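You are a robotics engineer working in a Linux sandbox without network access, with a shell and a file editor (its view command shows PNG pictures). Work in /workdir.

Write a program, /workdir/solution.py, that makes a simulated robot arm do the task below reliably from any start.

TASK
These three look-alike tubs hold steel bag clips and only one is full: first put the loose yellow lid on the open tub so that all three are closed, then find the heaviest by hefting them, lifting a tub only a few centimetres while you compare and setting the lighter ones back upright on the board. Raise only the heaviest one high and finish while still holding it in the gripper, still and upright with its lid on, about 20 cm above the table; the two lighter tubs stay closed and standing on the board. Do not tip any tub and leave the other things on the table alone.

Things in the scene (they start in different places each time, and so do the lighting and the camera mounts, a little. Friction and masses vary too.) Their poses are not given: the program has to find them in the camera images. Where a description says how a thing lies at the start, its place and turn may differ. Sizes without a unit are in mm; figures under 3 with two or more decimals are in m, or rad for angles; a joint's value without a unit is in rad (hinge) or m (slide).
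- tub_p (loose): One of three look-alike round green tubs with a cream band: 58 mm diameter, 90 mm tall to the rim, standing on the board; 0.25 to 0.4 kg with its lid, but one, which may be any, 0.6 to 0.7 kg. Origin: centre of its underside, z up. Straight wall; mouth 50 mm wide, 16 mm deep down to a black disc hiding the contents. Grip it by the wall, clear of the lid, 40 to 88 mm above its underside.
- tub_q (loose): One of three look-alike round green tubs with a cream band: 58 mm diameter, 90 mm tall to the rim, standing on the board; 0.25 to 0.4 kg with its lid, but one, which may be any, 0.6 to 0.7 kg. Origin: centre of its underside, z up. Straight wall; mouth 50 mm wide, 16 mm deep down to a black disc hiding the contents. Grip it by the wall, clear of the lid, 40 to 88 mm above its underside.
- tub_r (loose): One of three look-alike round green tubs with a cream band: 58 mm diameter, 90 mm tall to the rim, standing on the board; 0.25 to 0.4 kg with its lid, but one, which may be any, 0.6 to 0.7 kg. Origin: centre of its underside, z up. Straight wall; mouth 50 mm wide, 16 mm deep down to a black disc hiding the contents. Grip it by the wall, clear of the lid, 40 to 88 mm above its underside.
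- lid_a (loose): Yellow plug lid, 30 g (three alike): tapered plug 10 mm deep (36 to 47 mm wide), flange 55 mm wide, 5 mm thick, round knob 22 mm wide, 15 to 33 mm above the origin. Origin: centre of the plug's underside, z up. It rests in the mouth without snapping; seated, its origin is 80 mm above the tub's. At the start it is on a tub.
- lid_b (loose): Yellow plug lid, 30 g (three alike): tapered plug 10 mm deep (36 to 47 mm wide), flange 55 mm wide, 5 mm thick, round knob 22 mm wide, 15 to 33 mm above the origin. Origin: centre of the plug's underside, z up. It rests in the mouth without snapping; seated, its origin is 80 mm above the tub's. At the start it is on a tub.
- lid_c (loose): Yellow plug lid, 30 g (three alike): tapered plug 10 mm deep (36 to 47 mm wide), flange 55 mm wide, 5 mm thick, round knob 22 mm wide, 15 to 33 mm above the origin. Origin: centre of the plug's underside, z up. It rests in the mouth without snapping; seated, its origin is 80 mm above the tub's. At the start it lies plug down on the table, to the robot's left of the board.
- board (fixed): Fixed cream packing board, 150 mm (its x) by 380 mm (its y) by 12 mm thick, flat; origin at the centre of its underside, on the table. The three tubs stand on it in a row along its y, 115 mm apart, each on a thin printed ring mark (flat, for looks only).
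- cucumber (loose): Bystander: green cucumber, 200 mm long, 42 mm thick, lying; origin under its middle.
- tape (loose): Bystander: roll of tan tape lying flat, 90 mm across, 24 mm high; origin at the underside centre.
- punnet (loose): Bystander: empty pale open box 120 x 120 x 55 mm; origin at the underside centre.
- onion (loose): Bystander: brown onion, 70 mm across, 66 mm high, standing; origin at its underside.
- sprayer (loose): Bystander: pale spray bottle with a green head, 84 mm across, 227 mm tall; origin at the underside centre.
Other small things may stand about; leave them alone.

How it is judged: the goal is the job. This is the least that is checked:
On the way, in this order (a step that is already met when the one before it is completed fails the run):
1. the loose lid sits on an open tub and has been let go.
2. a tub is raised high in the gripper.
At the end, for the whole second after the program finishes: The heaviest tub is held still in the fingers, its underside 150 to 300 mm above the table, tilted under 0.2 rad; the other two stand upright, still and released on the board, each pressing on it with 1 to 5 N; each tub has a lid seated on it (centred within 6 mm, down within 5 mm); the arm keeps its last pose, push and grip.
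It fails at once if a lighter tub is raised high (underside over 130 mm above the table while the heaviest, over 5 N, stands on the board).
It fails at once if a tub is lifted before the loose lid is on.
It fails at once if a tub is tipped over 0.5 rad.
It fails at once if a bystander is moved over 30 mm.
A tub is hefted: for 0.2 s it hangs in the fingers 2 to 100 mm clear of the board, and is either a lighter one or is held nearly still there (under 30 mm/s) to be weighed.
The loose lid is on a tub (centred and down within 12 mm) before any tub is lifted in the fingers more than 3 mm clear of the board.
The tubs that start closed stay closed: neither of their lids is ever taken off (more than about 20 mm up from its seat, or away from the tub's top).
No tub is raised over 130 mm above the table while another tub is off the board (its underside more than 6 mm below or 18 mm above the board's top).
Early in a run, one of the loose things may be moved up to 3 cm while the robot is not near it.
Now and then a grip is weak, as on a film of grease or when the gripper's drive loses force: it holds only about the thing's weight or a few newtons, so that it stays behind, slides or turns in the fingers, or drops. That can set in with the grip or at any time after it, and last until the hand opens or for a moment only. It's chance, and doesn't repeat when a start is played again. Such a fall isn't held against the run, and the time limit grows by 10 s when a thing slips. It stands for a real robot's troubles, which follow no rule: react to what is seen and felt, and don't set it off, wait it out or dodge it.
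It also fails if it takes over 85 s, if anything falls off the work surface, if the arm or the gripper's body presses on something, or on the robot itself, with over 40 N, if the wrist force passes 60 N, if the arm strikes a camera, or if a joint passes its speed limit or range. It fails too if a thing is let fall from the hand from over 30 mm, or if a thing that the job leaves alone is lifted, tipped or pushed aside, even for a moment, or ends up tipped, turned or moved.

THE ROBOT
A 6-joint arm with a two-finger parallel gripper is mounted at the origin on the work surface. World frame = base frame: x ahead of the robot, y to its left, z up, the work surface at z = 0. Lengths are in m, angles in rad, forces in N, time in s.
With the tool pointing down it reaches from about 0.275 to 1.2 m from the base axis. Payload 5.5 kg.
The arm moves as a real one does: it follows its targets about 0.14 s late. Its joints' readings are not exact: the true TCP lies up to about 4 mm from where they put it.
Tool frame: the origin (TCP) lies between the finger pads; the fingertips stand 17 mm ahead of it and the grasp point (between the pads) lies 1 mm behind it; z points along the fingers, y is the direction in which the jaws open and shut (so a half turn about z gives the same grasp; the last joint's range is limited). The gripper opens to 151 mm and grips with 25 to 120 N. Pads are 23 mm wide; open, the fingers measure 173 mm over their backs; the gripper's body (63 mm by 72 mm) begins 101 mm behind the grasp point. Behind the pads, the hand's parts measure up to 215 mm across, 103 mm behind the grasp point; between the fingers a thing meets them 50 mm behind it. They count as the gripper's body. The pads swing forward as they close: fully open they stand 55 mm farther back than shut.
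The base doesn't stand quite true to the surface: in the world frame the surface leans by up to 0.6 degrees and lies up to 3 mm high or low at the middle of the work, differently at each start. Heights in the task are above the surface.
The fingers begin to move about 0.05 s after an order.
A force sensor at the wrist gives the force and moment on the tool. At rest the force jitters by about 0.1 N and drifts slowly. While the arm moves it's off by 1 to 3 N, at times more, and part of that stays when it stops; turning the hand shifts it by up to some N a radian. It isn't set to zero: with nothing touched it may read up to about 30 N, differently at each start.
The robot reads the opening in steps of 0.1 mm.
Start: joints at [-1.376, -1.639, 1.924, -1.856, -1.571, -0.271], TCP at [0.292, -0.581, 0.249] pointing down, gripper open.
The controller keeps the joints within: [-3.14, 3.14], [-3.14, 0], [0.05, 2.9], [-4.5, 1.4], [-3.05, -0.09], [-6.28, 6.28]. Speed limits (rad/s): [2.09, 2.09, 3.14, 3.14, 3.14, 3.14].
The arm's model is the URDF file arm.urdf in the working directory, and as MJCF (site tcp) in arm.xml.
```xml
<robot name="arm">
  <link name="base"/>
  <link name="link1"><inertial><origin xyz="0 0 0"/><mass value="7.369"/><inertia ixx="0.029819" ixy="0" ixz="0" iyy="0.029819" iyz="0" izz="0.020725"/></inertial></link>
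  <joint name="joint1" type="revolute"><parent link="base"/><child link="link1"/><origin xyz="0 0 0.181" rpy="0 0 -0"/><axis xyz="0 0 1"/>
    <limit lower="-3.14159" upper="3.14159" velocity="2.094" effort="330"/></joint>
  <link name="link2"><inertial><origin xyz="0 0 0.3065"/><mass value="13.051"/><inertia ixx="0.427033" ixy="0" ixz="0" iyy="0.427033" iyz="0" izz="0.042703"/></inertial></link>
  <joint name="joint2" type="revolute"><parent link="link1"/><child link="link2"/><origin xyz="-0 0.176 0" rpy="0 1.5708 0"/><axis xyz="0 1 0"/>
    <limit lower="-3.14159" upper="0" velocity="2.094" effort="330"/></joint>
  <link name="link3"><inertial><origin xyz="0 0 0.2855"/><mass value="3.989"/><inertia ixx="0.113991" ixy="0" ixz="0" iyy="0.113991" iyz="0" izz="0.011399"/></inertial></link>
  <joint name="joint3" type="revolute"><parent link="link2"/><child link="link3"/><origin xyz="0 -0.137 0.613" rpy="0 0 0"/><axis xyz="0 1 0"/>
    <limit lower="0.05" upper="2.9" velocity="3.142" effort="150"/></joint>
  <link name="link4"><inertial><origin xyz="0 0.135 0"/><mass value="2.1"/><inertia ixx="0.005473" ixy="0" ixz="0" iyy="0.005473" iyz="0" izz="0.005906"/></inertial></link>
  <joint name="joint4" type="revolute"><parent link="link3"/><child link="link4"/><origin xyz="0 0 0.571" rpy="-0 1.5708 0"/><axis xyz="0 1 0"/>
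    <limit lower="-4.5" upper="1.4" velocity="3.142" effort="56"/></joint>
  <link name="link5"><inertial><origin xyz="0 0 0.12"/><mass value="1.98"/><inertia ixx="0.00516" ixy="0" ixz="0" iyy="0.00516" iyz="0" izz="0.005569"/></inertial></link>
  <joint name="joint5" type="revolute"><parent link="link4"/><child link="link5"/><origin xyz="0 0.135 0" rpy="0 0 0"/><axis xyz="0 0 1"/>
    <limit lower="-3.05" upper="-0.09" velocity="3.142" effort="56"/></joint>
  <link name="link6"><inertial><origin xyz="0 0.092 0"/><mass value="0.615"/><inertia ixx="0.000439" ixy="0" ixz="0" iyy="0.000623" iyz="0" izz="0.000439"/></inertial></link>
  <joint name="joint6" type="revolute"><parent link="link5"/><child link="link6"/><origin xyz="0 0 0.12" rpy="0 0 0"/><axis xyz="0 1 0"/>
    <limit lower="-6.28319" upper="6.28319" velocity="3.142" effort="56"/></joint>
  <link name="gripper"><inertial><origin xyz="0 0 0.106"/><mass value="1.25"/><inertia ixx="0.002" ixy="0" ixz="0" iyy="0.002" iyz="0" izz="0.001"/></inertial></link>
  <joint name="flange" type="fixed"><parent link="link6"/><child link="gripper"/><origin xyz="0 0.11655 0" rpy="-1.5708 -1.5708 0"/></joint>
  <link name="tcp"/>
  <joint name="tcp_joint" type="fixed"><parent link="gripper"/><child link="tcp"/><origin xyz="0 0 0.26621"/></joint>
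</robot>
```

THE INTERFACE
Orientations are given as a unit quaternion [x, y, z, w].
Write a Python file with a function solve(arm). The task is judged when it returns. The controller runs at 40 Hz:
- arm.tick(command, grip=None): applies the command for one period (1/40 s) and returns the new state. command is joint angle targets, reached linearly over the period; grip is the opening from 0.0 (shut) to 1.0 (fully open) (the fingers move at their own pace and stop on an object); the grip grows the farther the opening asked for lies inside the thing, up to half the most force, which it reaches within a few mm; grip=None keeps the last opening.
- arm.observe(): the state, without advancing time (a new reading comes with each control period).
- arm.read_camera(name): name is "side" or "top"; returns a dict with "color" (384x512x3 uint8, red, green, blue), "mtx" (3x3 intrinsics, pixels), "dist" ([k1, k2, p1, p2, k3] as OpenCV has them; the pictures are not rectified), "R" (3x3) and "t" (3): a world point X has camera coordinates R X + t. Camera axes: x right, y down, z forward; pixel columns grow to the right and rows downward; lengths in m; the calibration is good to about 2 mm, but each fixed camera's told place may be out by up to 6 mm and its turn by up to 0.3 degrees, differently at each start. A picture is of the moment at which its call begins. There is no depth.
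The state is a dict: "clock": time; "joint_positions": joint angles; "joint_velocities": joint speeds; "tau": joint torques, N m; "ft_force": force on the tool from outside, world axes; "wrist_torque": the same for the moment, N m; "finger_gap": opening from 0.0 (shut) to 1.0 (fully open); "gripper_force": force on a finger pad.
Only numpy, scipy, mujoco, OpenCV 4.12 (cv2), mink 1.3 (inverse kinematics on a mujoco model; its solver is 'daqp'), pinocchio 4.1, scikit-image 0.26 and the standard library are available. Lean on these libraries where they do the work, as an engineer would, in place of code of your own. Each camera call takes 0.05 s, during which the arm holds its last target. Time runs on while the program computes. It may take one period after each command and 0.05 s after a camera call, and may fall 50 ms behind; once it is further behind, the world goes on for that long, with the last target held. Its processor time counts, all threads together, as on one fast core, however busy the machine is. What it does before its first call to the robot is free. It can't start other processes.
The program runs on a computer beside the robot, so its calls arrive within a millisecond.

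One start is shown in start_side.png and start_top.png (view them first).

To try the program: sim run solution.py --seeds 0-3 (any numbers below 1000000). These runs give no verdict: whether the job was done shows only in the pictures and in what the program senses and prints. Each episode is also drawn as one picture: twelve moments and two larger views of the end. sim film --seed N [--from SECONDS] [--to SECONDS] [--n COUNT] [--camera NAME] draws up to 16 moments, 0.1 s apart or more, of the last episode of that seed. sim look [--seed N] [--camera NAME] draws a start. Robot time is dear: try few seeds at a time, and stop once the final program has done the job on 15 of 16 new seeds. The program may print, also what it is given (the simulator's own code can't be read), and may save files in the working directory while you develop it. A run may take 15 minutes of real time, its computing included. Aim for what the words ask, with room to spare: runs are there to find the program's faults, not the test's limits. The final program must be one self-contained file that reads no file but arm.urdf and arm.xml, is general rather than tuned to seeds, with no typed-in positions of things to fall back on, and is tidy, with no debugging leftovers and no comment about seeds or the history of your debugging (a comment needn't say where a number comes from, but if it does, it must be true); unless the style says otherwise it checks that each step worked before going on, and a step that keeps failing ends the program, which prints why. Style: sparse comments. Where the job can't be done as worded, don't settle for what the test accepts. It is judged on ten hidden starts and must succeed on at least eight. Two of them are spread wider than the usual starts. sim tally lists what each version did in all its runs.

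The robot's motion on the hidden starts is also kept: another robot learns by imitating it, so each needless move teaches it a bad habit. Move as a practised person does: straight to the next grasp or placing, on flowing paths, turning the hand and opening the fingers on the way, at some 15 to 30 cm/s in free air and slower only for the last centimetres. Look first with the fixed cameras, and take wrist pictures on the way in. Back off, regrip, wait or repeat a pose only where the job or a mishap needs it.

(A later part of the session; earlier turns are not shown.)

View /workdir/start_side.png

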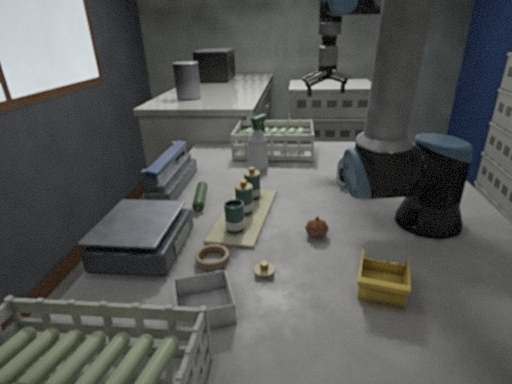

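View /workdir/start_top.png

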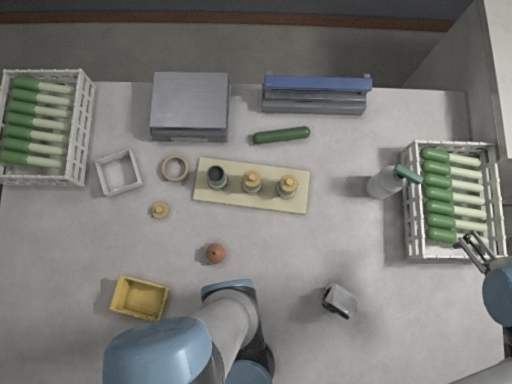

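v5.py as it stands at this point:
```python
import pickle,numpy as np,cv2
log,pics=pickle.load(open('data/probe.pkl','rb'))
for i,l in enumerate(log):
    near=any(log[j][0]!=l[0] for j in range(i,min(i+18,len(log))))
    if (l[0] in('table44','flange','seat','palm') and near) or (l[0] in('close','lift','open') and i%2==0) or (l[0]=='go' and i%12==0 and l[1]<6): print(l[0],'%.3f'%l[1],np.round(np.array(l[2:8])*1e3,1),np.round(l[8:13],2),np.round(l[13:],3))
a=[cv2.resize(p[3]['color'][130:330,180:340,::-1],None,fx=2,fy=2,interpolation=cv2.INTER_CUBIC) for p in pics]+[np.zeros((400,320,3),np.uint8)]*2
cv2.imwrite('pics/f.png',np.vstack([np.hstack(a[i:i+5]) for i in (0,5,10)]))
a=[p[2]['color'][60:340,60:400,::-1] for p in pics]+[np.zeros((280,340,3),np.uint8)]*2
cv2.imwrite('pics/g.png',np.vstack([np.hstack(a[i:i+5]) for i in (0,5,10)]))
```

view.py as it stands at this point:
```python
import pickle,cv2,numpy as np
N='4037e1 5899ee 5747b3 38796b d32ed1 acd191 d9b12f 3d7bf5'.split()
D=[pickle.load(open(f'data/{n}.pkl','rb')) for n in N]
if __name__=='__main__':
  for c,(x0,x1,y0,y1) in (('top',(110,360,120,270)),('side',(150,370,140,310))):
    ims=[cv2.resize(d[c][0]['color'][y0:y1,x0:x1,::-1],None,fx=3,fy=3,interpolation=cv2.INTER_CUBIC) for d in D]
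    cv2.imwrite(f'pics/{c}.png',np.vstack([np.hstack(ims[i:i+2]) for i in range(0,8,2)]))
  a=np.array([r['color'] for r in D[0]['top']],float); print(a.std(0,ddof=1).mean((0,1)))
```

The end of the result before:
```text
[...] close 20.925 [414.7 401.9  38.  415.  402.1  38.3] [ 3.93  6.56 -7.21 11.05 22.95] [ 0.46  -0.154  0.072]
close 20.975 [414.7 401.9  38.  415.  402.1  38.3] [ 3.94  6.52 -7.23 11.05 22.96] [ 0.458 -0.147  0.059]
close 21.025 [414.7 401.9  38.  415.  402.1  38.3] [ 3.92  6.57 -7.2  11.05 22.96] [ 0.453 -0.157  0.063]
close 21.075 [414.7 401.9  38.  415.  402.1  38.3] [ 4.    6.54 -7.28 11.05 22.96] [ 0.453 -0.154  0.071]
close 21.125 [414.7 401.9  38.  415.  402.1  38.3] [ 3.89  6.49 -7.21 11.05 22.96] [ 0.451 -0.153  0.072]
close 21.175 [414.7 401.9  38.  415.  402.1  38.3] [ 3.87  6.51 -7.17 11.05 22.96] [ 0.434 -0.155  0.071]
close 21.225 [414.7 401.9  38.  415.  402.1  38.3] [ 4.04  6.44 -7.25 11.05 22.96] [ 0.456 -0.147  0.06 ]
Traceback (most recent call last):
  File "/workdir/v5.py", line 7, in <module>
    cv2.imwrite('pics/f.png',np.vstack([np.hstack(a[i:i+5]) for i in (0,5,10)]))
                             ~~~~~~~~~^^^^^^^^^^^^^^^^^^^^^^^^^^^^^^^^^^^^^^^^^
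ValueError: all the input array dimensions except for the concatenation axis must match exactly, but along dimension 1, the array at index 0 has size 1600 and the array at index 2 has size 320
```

```bash
cd /workdir; cat > v5.py <<'E'
import pickle,numpy as np,cv2
log,pics=pickle.load(open('data/probe.pkl','rb'))
for l in log:
    if 21.2<l[1]<23 and round(l[1]*40)%4==0: print(l[0],'%.3f'%l[1],np.round(np.array(l[2:8])*1e3,1),np.round(l[8:13],2),np.round(l[13:],3))
a=[cv2.resize(p[3]['color'][130:330,180:340,::-1],None,fx=2.5,fy=2.5,interpolation=cv2.INTER_CUBIC) for p in pics]; a+=[a[0]*0]*3
cv2.imwrite('pics/f.png',np.vstack([np.hstack(a[i:i+5]) for i in (0,5)]))
a=[p[2]['color'][60:340,60:400,::-1] for p in pics]; a+=[a[0]*0]*3
cv2.imwrite('pics/g.png',np.vstack([np.hstack(a[i:i+5]) for i in (0,5)]))
E
python v5.py
```

View /workdir/pics/f.png

View /workdir/pics/g.png

View /workdir/pics/film_10_0.png

```text
go 21.400 [414.7 401.9  38.2 415.  402.1  38.3] [ 4.    6.61 -7.22 11.05 22.96] [ 0.466 -0.153  0.059]
go 21.500 [414.7 401.9  41.6 414.8 401.9  38.5] [  3.54   5.82 -11.03  11.05  22.43] [ 0.237 -0.02   0.061]
go 21.600 [414.7 401.9  51.7 414.5 401.8  41.2] [  3.74   6.   -11.43  11.05  22.43] [ 0.224 -0.038  0.059]
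go 21.700 [414.7 401.9  69.1 414.4 401.7  49.6] [  3.25   5.66 -11.61  11.05  22.43] [ 0.227 -0.029  0.061]
go 21.800 [414.7 401.9  91.7 414.5 401.8  64.7] [  3.66   6.16 -11.36  11.05  22.43] [ 0.243 -0.039  0.061]
go 21.900 [414.7 401.9 116.3 414.7 401.9  85.4] [  3.39   5.97 -10.49  11.05  22.43] [ 0.23  -0.034  0.076]
go 22.000 [414.7 401.9 139.  414.9 402.  108.9] [ 3.32  6.35 -9.62 11.05 22.43] [ 0.246 -0.043  0.063]
go 22.100 [414.7 401.9 156.3 415.1 402.1 131.6] [ 3.71  5.38 -8.85 11.05 22.43] [ 0.232 -0.039  0.058]
go 22.200 [414.7 401.9 166.5 415.2 402.2 150.2] [ 3.53  6.09 -9.53 11.05 22.43] [ 0.242 -0.044  0.055]
go 22.300 [414.7 401.9 169.8 415.1 402.1 162.3] [ 3.77  6.33 -9.13 11.05 22.43] [ 0.239 -0.048  0.079]
go 22.500 [414.7 401.8 170.  414.8 402.  169.6] [  3.59   5.98 -10.1   11.05  22.43] [ 0.241 -0.035  0.065]
go 22.600 [415.3 399.5 170.  414.8 401.7 169.9] [  3.34   6.34 -10.25  11.05  22.43] [ 0.307 -0.02   0.074]
go 22.700 [417.  391.9 170.  415.2 399.6 170. ] [  3.37   6.88 -10.17  11.05  22.44] [ 0.386 -0.013  0.059]
go 22.800 [420.4 377.5 170.  416.7 393.1 170. ] [  3.19   7.24 -10.6   11.05  22.44] [0.448 0.005 0.072]
go 22.900 [425.3 355.9 170.  419.7 380.4 170. ] [  3.19   7.77 -10.17  11.05  22.44] [0.478 0.016 0.065]
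```

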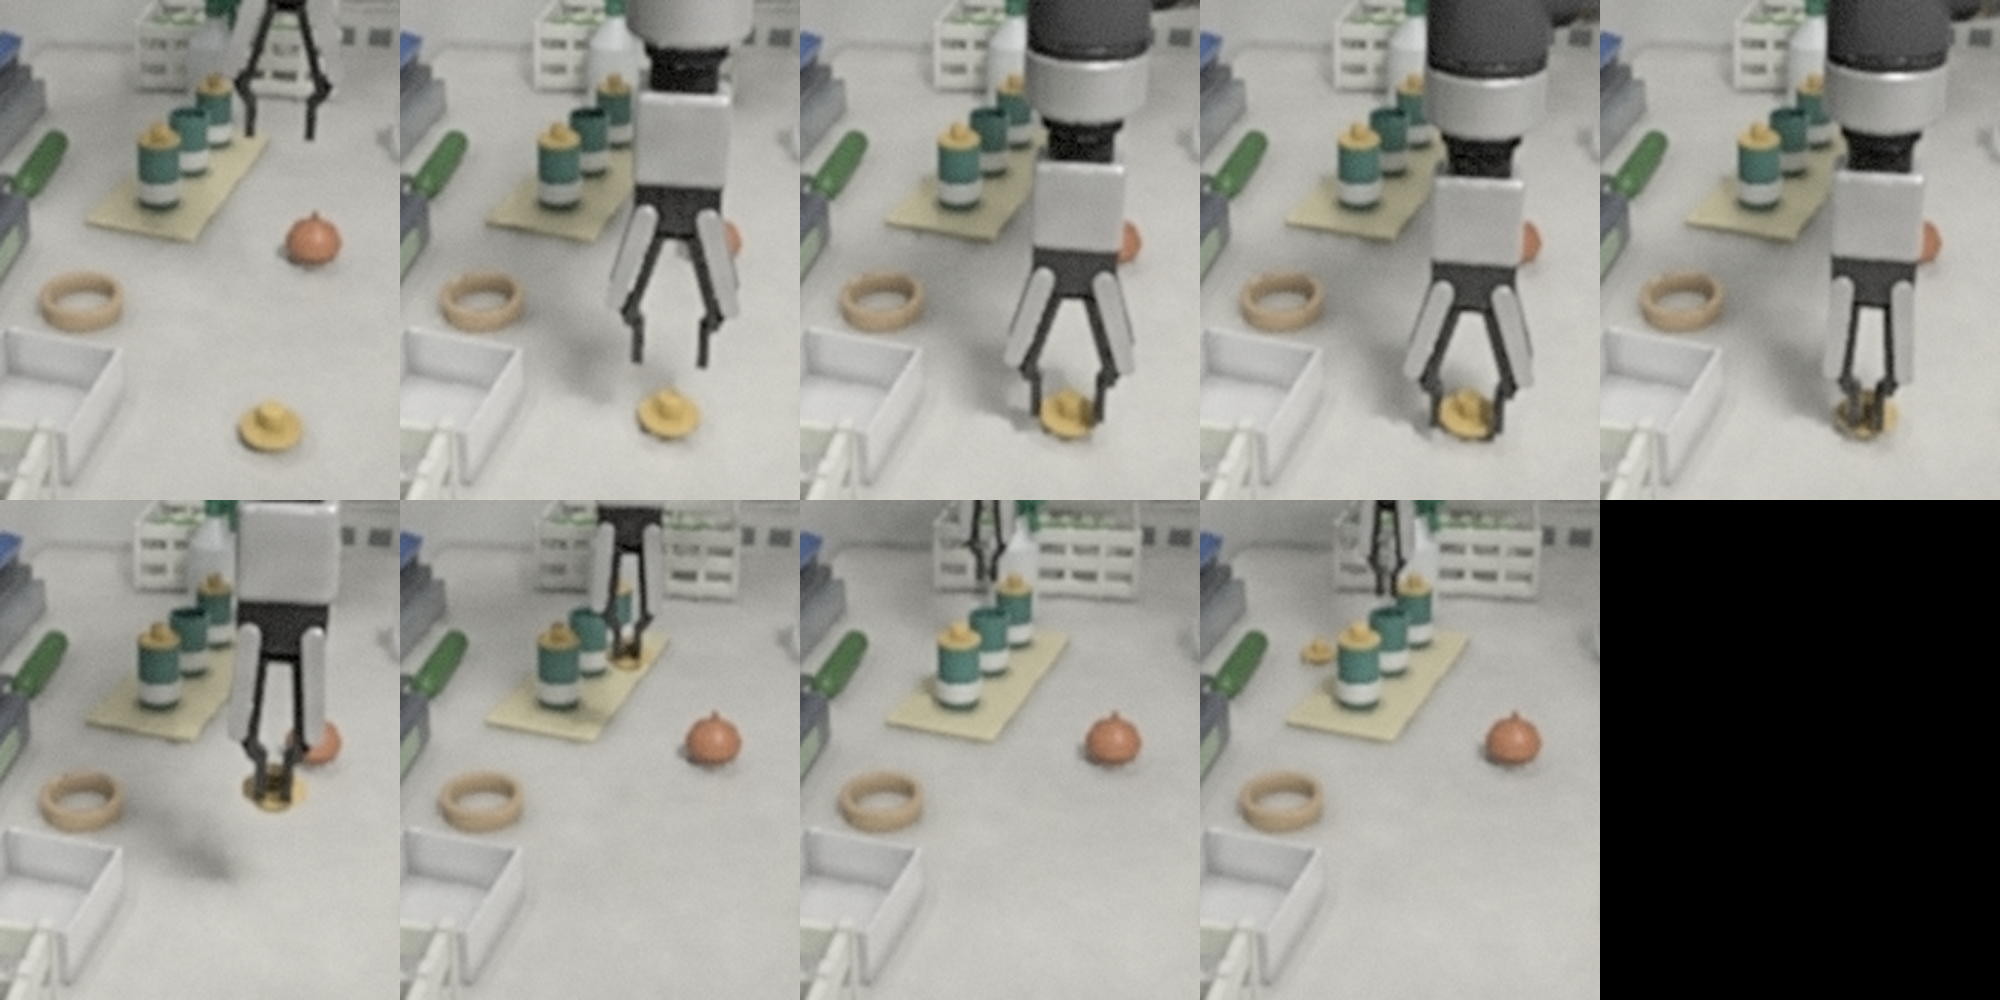

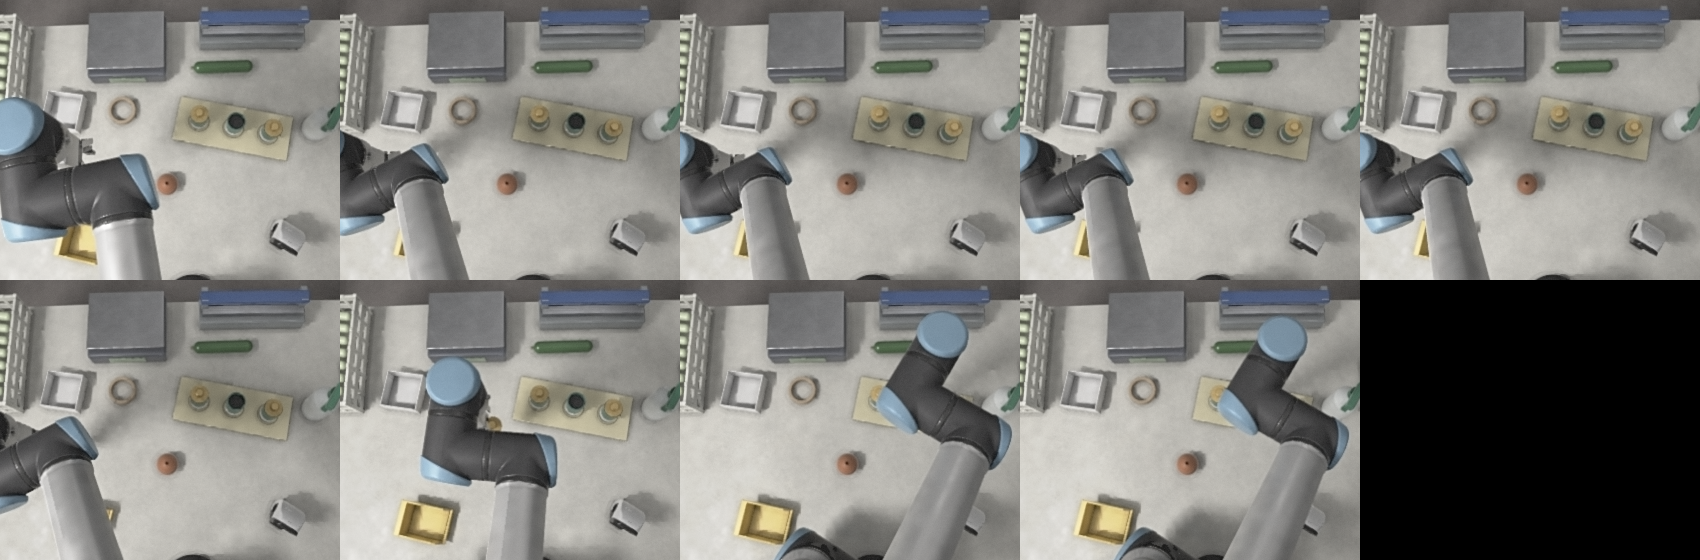

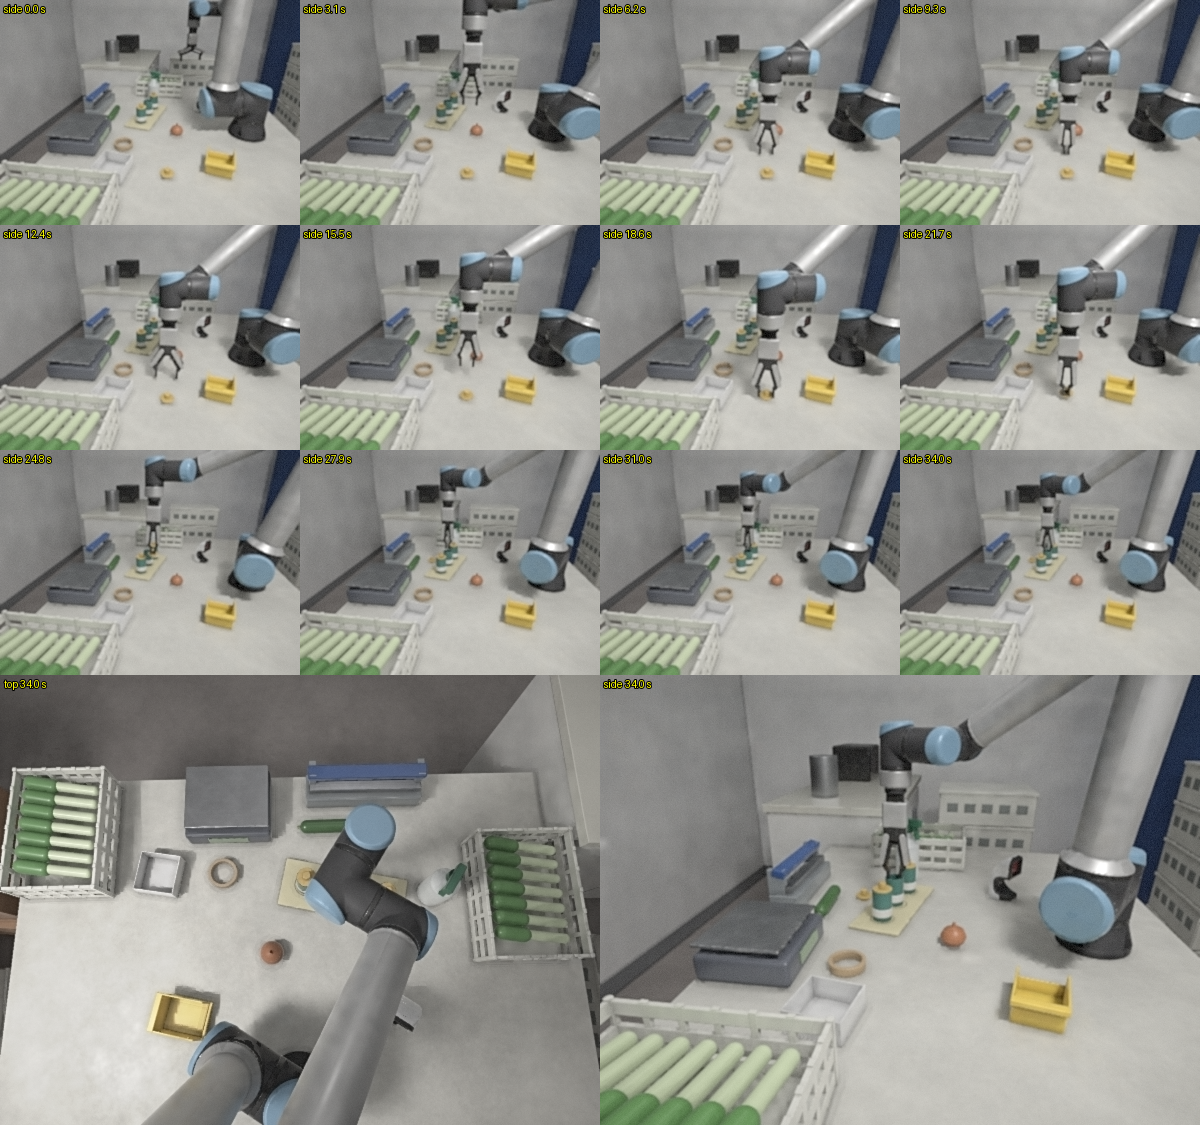

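```bash
cd /workdir; cat > part_vision.py <<'E'
"""Lid the open tub, heft the tubs to find the full one, and hold that one up.

Lengths are in metres. Things are placed in the frame the top camera reports;
Job.offset carries such a place into the frame of the arm's joint readings.
"""
from collections import deque
from dataclasses import dataclass

import cv2
import mink
import mujoco
import numpy as np

cv2.setNumThreads(1)

X, Y, UP = np.eye(3)
DT = 1 / 40

BOARD_SIZE, BOARD_TOP = (0.150, 0.380), 0.012
TUB_RADIUS, TUB_HEIGHT, LID_SEAT = 0.029, 0.090, 0.080
FLANGE_TOP, KNOB_WIDTH, LID_HEIGHT = 0.015, 0.022, 0.033


class Failure(Exception):
    """A step that cannot be completed."""


# ---------------------------------------------------------------- seeing

# A shape is a stack of frusta: (paint, lower radius, lower z, upper radius, upper z).
GREY, YELLOW, GREEN, BAND, MOUTH, CREAM = PAINTS = range(6)
LID = [(YELLOW, 0.018, 0.0, 0.0235, 0.010),
       (YELLOW, 0.0275, 0.010, 0.0275, FLANGE_TOP),
       (YELLOW, KNOB_WIDTH / 2, FLANGE_TOP, KNOB_WIDTH / 2, LID_HEIGHT)]
WALL = [(GREEN, TUB_RADIUS, 0.0, TUB_RADIUS, 0.008),
        (BAND, TUB_RADIUS, 0.008, TUB_RADIUS, 0.036),
        (GREEN, TUB_RADIUS, 0.036, TUB_RADIUS, TUB_HEIGHT)]
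OPEN_TUB = WALL + [(MOUTH, 0.025, TUB_HEIGHT, 0.025, TUB_HEIGHT)]
CLOSED_TUB = WALL + [(c, r0, z0 + LID_SEAT, r1, z1 + LID_SEAT) for c, r0, z0, r1, z1 in LID[1:]]
CIRCLE = np.array([[np.cos(a), np.sin(a), 0] for a in np.linspace(0, 2 * np.pi, 20, endpoint=False)])
COLOUR_BLUR = 1.6  # px; the cameras resolve colour less sharply than brightness


def blur(image):
    return cv2.GaussianBlur(image, (0, 0), COLOUR_BLUR)


class View:
    """One picture, white-balanced on the table and split into brightness and shadow-free colour."""

    def __init__(self, shot, pixel_shift=(0, 0)):
        self.K, self.dist, self.R, self.t = (np.array(shot[k], float) for k in ("mtx", "dist", "R", "t"))
        self.K[:2, 2] += pixel_shift
        self.rvec = cv2.Rodrigues(self.R)[0]
        self.eye = -self.R.T @ self.t
        r, g, b = (c.astype(np.float32) + 1 for c in cv2.split(np.asarray(shot["color"])))
        middle = np.s_[130:330:5, 110:400:5]
        lit = g[middle] >= np.median(g[middle])
        level = np.median(g[middle][lit])
        r, g, b = (c * (np.median((g[middle] / c[middle])[lit]) / level) for c in (r, g, b))
        self.luma = 0.299 * r + 0.587 * g + 0.114 * b
        self.soft = blur(self.luma) + 0.02
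        self.red, self.yellow = (r - g) / self.soft, (g - b) / self.soft

    def project(self, points):
        points = np.asarray(points, float).reshape(-1, 3)
        return cv2.projectPoints(points, self.rvec, self.t, self.K, self.dist)[0][:, 0]

    def on_plane(self, pixels, z):
        rays = cv2.undistortPoints(np.asarray(pixels, float).reshape(-1, 1, 2), self.K, self.dist)[:, 0]
        rays = np.c_[rays, np.ones(len(rays))] @ self.R
        return self.eye + rays * (z - self.eye[2]) / rays[:, 2:]

    def outlines(self, shape, place):
        rings = np.array([[CIRCLE * r0 + UP * z0, CIRCLE * r1 + UP * z1] for _, r0, z0, r1, z1 in shape])
        pixels = self.project(rings + place).reshape(len(shape), -1, 2)
        return [(part[0], outline) for part, outline in zip(shape, pixels)]

    def spots(self, mask, z, diameters):
        """Places on the plane z of the mask's round blobs of a fitting diameter."""
        _, _, stats, centres = cv2.connectedComponentsWithStats(np.uint8(mask))
        places = []
        for (_, _, w, h, area), centre in zip(stats[1:], centres[1:]):
            if area > 30 and area > 0.6 * max(w, h) ** 2:
                place = self.on_plane(centre, z)[0]
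                diameter = np.sqrt(4 * area / np.pi) * (self.R @ place + self.t)[2] / self.K[0, 0]
                if diameters[0] < diameter < diameters[1]:
                    places.append(place)
        return places

    def lid_mask(self):
        return (self.yellow > 0.16) & (self.red > 0.06) & (self.red < 0.8 * self.yellow)

    def fit(self, shape, starts, axes, behind=(), before=()):
        """Slide a drawn shape along two axes, from the best start, until it explains the colours.

        Returns its place, or None if what is there has not the shape's colours.
        """
        fine = 4
        starts, axes = np.atleast_2d(starts).astype(float), np.array(axes)
        crown = np.vstack([o for start in starts for _, o in self.outlines(shape[-2:], start)])
        low = np.maximum(crown.min(0).astype(int) - 5, 0)
        high = np.minimum(crown.max(0).astype(int) + 7, self.luma.shape[::-1])
        w, h = high - low
        if min(w, h) < 10:
            return None
        box = np.s_[low[1]:high[1], low[0]:high[0]]
        seen = np.c_[self.red[box].ravel(), self.yellow[box].ravel()]
        one_hot = np.eye(len(PAINTS), dtype=np.float32)

        def compare(place):
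            canvas = np.zeros((h * fine, w * fine), np.uint8)
            for paint, outline in [*behind, *self.outlines(shape, place), *before]:
                corners = np.int32(((outline - low + 0.5) * fine - 0.5) * 16)
                cv2.fillConvexPoly(canvas, cv2.convexHull(corners), paint, shift=4)
            cover = cv2.resize(one_hot.take(canvas, axis=0), (w, h), interpolation=cv2.INTER_AREA)
            share = (blur(cover * self.luma[box][..., None]) / self.soft[box][..., None]).reshape(w * h, -1)
            colours = np.linalg.solve(share.T @ share + 0.01 * one_hot, share.T @ seen)
            return (seen - share @ colours).ravel(), colours

        place = min(starts, key=lambda start: np.abs(compare(start)[0]).sum())
        for _ in range(5):
            error, colours = compare(place)
            slopes = np.array([compare(place + a * 0.0015)[0] - compare(place - a * 0.0015)[0] for a in axes]).T / 0.003
            weight = 1 / np.sqrt(1 + (error / 0.02) ** 2)
            step = np.linalg.lstsq(slopes * weight[:, None], -error * weight, rcond=None)[0]
            place = place + np.clip(step, -0.008, 0.008) @ axes
            if np.abs(step).max() < 0.0003:
                break
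        if shape is OPEN_TUB:
            return place if colours[GREEN, 0] < -0.03 and colours[MOUTH, 1] < 0.06 else None
        return place if colours[YELLOW, 0] > 0.06 and colours[YELLOW, 1] > 0.17 else None


def find_board(top):
    """The corners of the board's upper face, or None."""
    cream = cv2.morphologyEx(np.uint8((top.yellow > 0.058) & (top.red > -0.03)), cv2.MORPH_OPEN, np.ones((3, 3)))
    contours = cv2.findContours(cream, cv2.RETR_EXTERNAL, cv2.CHAIN_APPROX_NONE)[0]
    rects = [cv2.minAreaRect(np.float32(top.on_plane(c, BOARD_TOP)[:, :2])) for c in contours if len(c) > 150]
    misfits = [np.abs(np.sort(rect[1]) - BOARD_SIZE).sum() for rect in rects]
    if min(misfits, default=1) > 0.06:
        return None
    return np.c_[cv2.boxPoints(rects[np.argmin(misfits)]), np.full(4, BOARD_TOP)]


def inside_board(board, place):
    """How far a place lies inside the board's edge (negative outside)."""
    return cv2.pointPolygonTest(np.float32(board[:, :2]), (float(place[0]), float(place[1])), True)


@dataclass(eq=False)
class Tub:
    place: np.ndarray
    closed: bool
    weight: float | None = None

    @property
    def shape(self):
        return CLOSED_TUB if self.closed else OPEN_TUB


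def find_tubs(top, board):
    """The tubs standing in full view on the board."""
    ground = [(CREAM, top.project(board))]
    rim = BOARD_TOP + TUB_HEIGHT
    dark = top.luma < 0.6 * cv2.blur(cv2.dilate(top.luma, np.ones((21, 21))), (5, 5))
    mouths = cv2.morphologyEx(np.uint8(dark & (top.yellow < 0.04)), cv2.MORPH_OPEN, np.ones((5, 5)))
    tubs = []
    for closed, mask in ((True, top.lid_mask()), (False, mouths)):
        for spot in top.spots(mask, rim + 0.005 * closed, (0.034, 0.068)):
            if inside_board(board, spot) > 0:
                place = top.fit(CLOSED_TUB if closed else OPEN_TUB, [*spot[:2], BOARD_TOP], (X, Y), ground)
                if place is not None:
                    tubs.append(Tub(place, closed))
    return tubs


def find_loose_lid(top, board, tubs):
    """The lid that is on no tub, lying on the table or the board, or None."""
    taken = [top.project(tub.place + UP * TUB_HEIGHT)[0] for tub in tubs if tub.closed]
    spots = [s for s in top.spots(top.lid_mask(), FLANGE_TOP, (0.036, 0.066))
             if all(np.linalg.norm(top.project(s)[0] - pixel) > 8 for pixel in taken)]
    for spot in sorted(spots, key=lambda s: -inside_board(board, s)):
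        z = BOARD_TOP if inside_board(board, spot) > 0 else 0.0
        spot = top.on_plane(top.project(spot), z + FLANGE_TOP)[0] - UP * FLANGE_TOP
        place = top.fit(LID, spot, (X, Y), [(CREAM, top.project(board))])
        if place is not None:
            return place
    return None
E
cat > v6.py <<'E'
from view import *
import part_vision as pv
from part_vision import *
import time
np.set_printoptions(linewidth=250,precision=1,suppress=True)
for d in D:
  for k in (0,1):
    t=time.time(); v=View(d['top'][k]); t1=time.time()-t; b=find_board(v); tubs=sorted(find_tubs(v,b),key=lambda t:t.place[1]); t2=time.time()-t; lid=find_loose_lid(v,b,tubs); s=View(d['side'][k])
    P=np.array([t.place for t in tubs])*1e3
    print(''.join('oc'[t.closed] for t in tubs),'%.3f %.3f'%(t1,t2),np.linalg.norm(np.diff(P,axis=0),axis=1),P[1]-(P[0]+P[2])/2,'lid',lid*1e3,(s.fit(LID,lid,(X,Y))-lid)*1e3,end=' | ')
    sh=np.zeros(2)
    for it in range(2):
      s=View(d['side'][k],sh); e=[]
      for i,t in enumerate(tubs):
        o=[s.outlines(u.shape,u.place) for u in tubs]
        if t.closed:
            q=s.fit(t.shape,t.place,(X,UP),[(CREAM,s.project(b))]+sum(o[:i],[]),sum(o[i+1:],[])); print((q-t.place)[[0,2]]*1e3,end=' '); e.append(s.project(q)[0]-s.project(t.place)[0])
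      sh=sh+np.mean(e,0)
    print(sh)
E
python v6.py
```

```text
coc 0.018 0.053 [115.4 115.5] [ 0.9 -0.2  0. ] lid [414.7 402.1  -0. ] [-6.9 -3.   0. ] | [-4.5 -7. ] [-7.2 -3.5] [ 1.4 -1.8] [-2.1  0.9] [1.8 1.5]
coc 0.004 0.030 [115.5 115.4] [ 0.8 -0.1  0. ] lid [414.6 402.1  -0. ] [-6.9 -3.1  0. ] | [-4.6 -7. ] [-7.2 -3.5] [ 1.3 -1.8] [-2.1  0.9] [1.8 1.5]
cco 0.003 0.022 [114.8 114.6] [0.  0.1 0. ] lid [591.3 331.5  -0. ] [ 2.5 -2.2  0. ] | [2.3 0.1] [3.8 1.9] [-0.4 -0.7] [0.8 1.2] [-1.  -0.4]
cco 0.003 0.024 [114.7 114.6] [0. 0. 0.] lid [591.3 331.5  -0. ] [ 2.4 -2.2  0. ] | [ 2.2 -0. ] [3.8 1.9] [-0.5 -0.7] [0.8 1.2] [-0.9 -0.4]
cco 0.003 0.025 [115.4 115.2] [0.2 0.  0. ] lid [595.2 341.1  -0. ] [-1.4  3.6  0. ] | [ 2.2 -8.1] [ 0.9 -5.9] [ 0.9 -2.2] [-0.3 -0.4] [-0.6  2. ]
cco 0.003 0.025 [115.1 115.7] [ 0.1 -0.3  0. ] lid [595.2 341.1  -0. ] [-1.4  3.5  0. ] | [ 2.2 -7.9] [ 0.8 -6. ] [ 1.  -2.1] [-0.4 -0.6] [-0.6  2. ]
occ 0.003 0.025 [115.4 115.1] [0.1 0.2 0. ] lid [467.4 313.5  -0. ] [-0.4  6.6  0. ] | [-0.5 -0.5] [-1.2 -0.5] [ 0.2 -0.1] [-0.3 -0.1] [0.3 0.2]
occ 0.003 0.027 [115.6 114.9] [0.2 0.3 0. ] lid [467.4 313.4  -0. ] [-0.3  6.6  0. ] | [-0.6 -0.5] [-1.1 -0.6] [ 0.1 -0. ] [-0.3 -0.1] [0.3 0.2]
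Traceback (most recent call last):
  File "/workdir/v6.py", line 10, in <module>
    print(''.join('oc'[t.closed] for t in tubs),'%.3f %.3f'%(t1,t2),np.linalg.norm(np.diff(P,axis=0),axis=1),P[1]-(P[0]+P[2])/2,'lid',lid*1e3,(s.fit(LID,lid,(X,Y))-lid)*1e3,end=' | ')
                                                                                                                        ~^^^
IndexError: index 2 is out of bounds for axis 0 with size 2
```

```bash
cd /workdir; cat > v7.py <<'E'
from view import *
from part_vision import *
np.set_printoptions(linewidth=250,precision=2,suppress=True)
rows=[]
for d in D:
    top=View(d['top'][0]); b=find_board(top)
    dark = top.luma / cv2.blur(cv2.dilate(top.luma, np.ones((21, 21))), (5, 5))
    c=top.project(b.mean(0)+UP*.05)[0].astype(int); bx=np.s_[c[1]-30:c[1]+30,c[0]-60:c[0]+60]
    m=cv2.morphologyEx(np.uint8((dark<.6) & (top.yellow < 0.04)), cv2.MORPH_OPEN, np.ones((5, 5)))
    rows.append(np.hstack([dark[bx]*250,top.yellow[bx]*700+50,top.red[bx]*900+128,m[bx]*255,top.lid_mask()[bx]*255]))
    print([(t.closed) for t in find_tubs(top,b)])
cv2.imwrite('pics/f.png',cv2.resize(np.vstack(rows).clip(0,255).astype(np.uint8),None,fx=3,fy=3,interpolation=0))
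E
python v7.py
```

View /workdir/pics/f.png

```text
[True, True, False]
[True, True, False]
[True, True, False]
[True, True, False]
[True, True]
[True, True, False]
[True, True]
[True, True, False]
```

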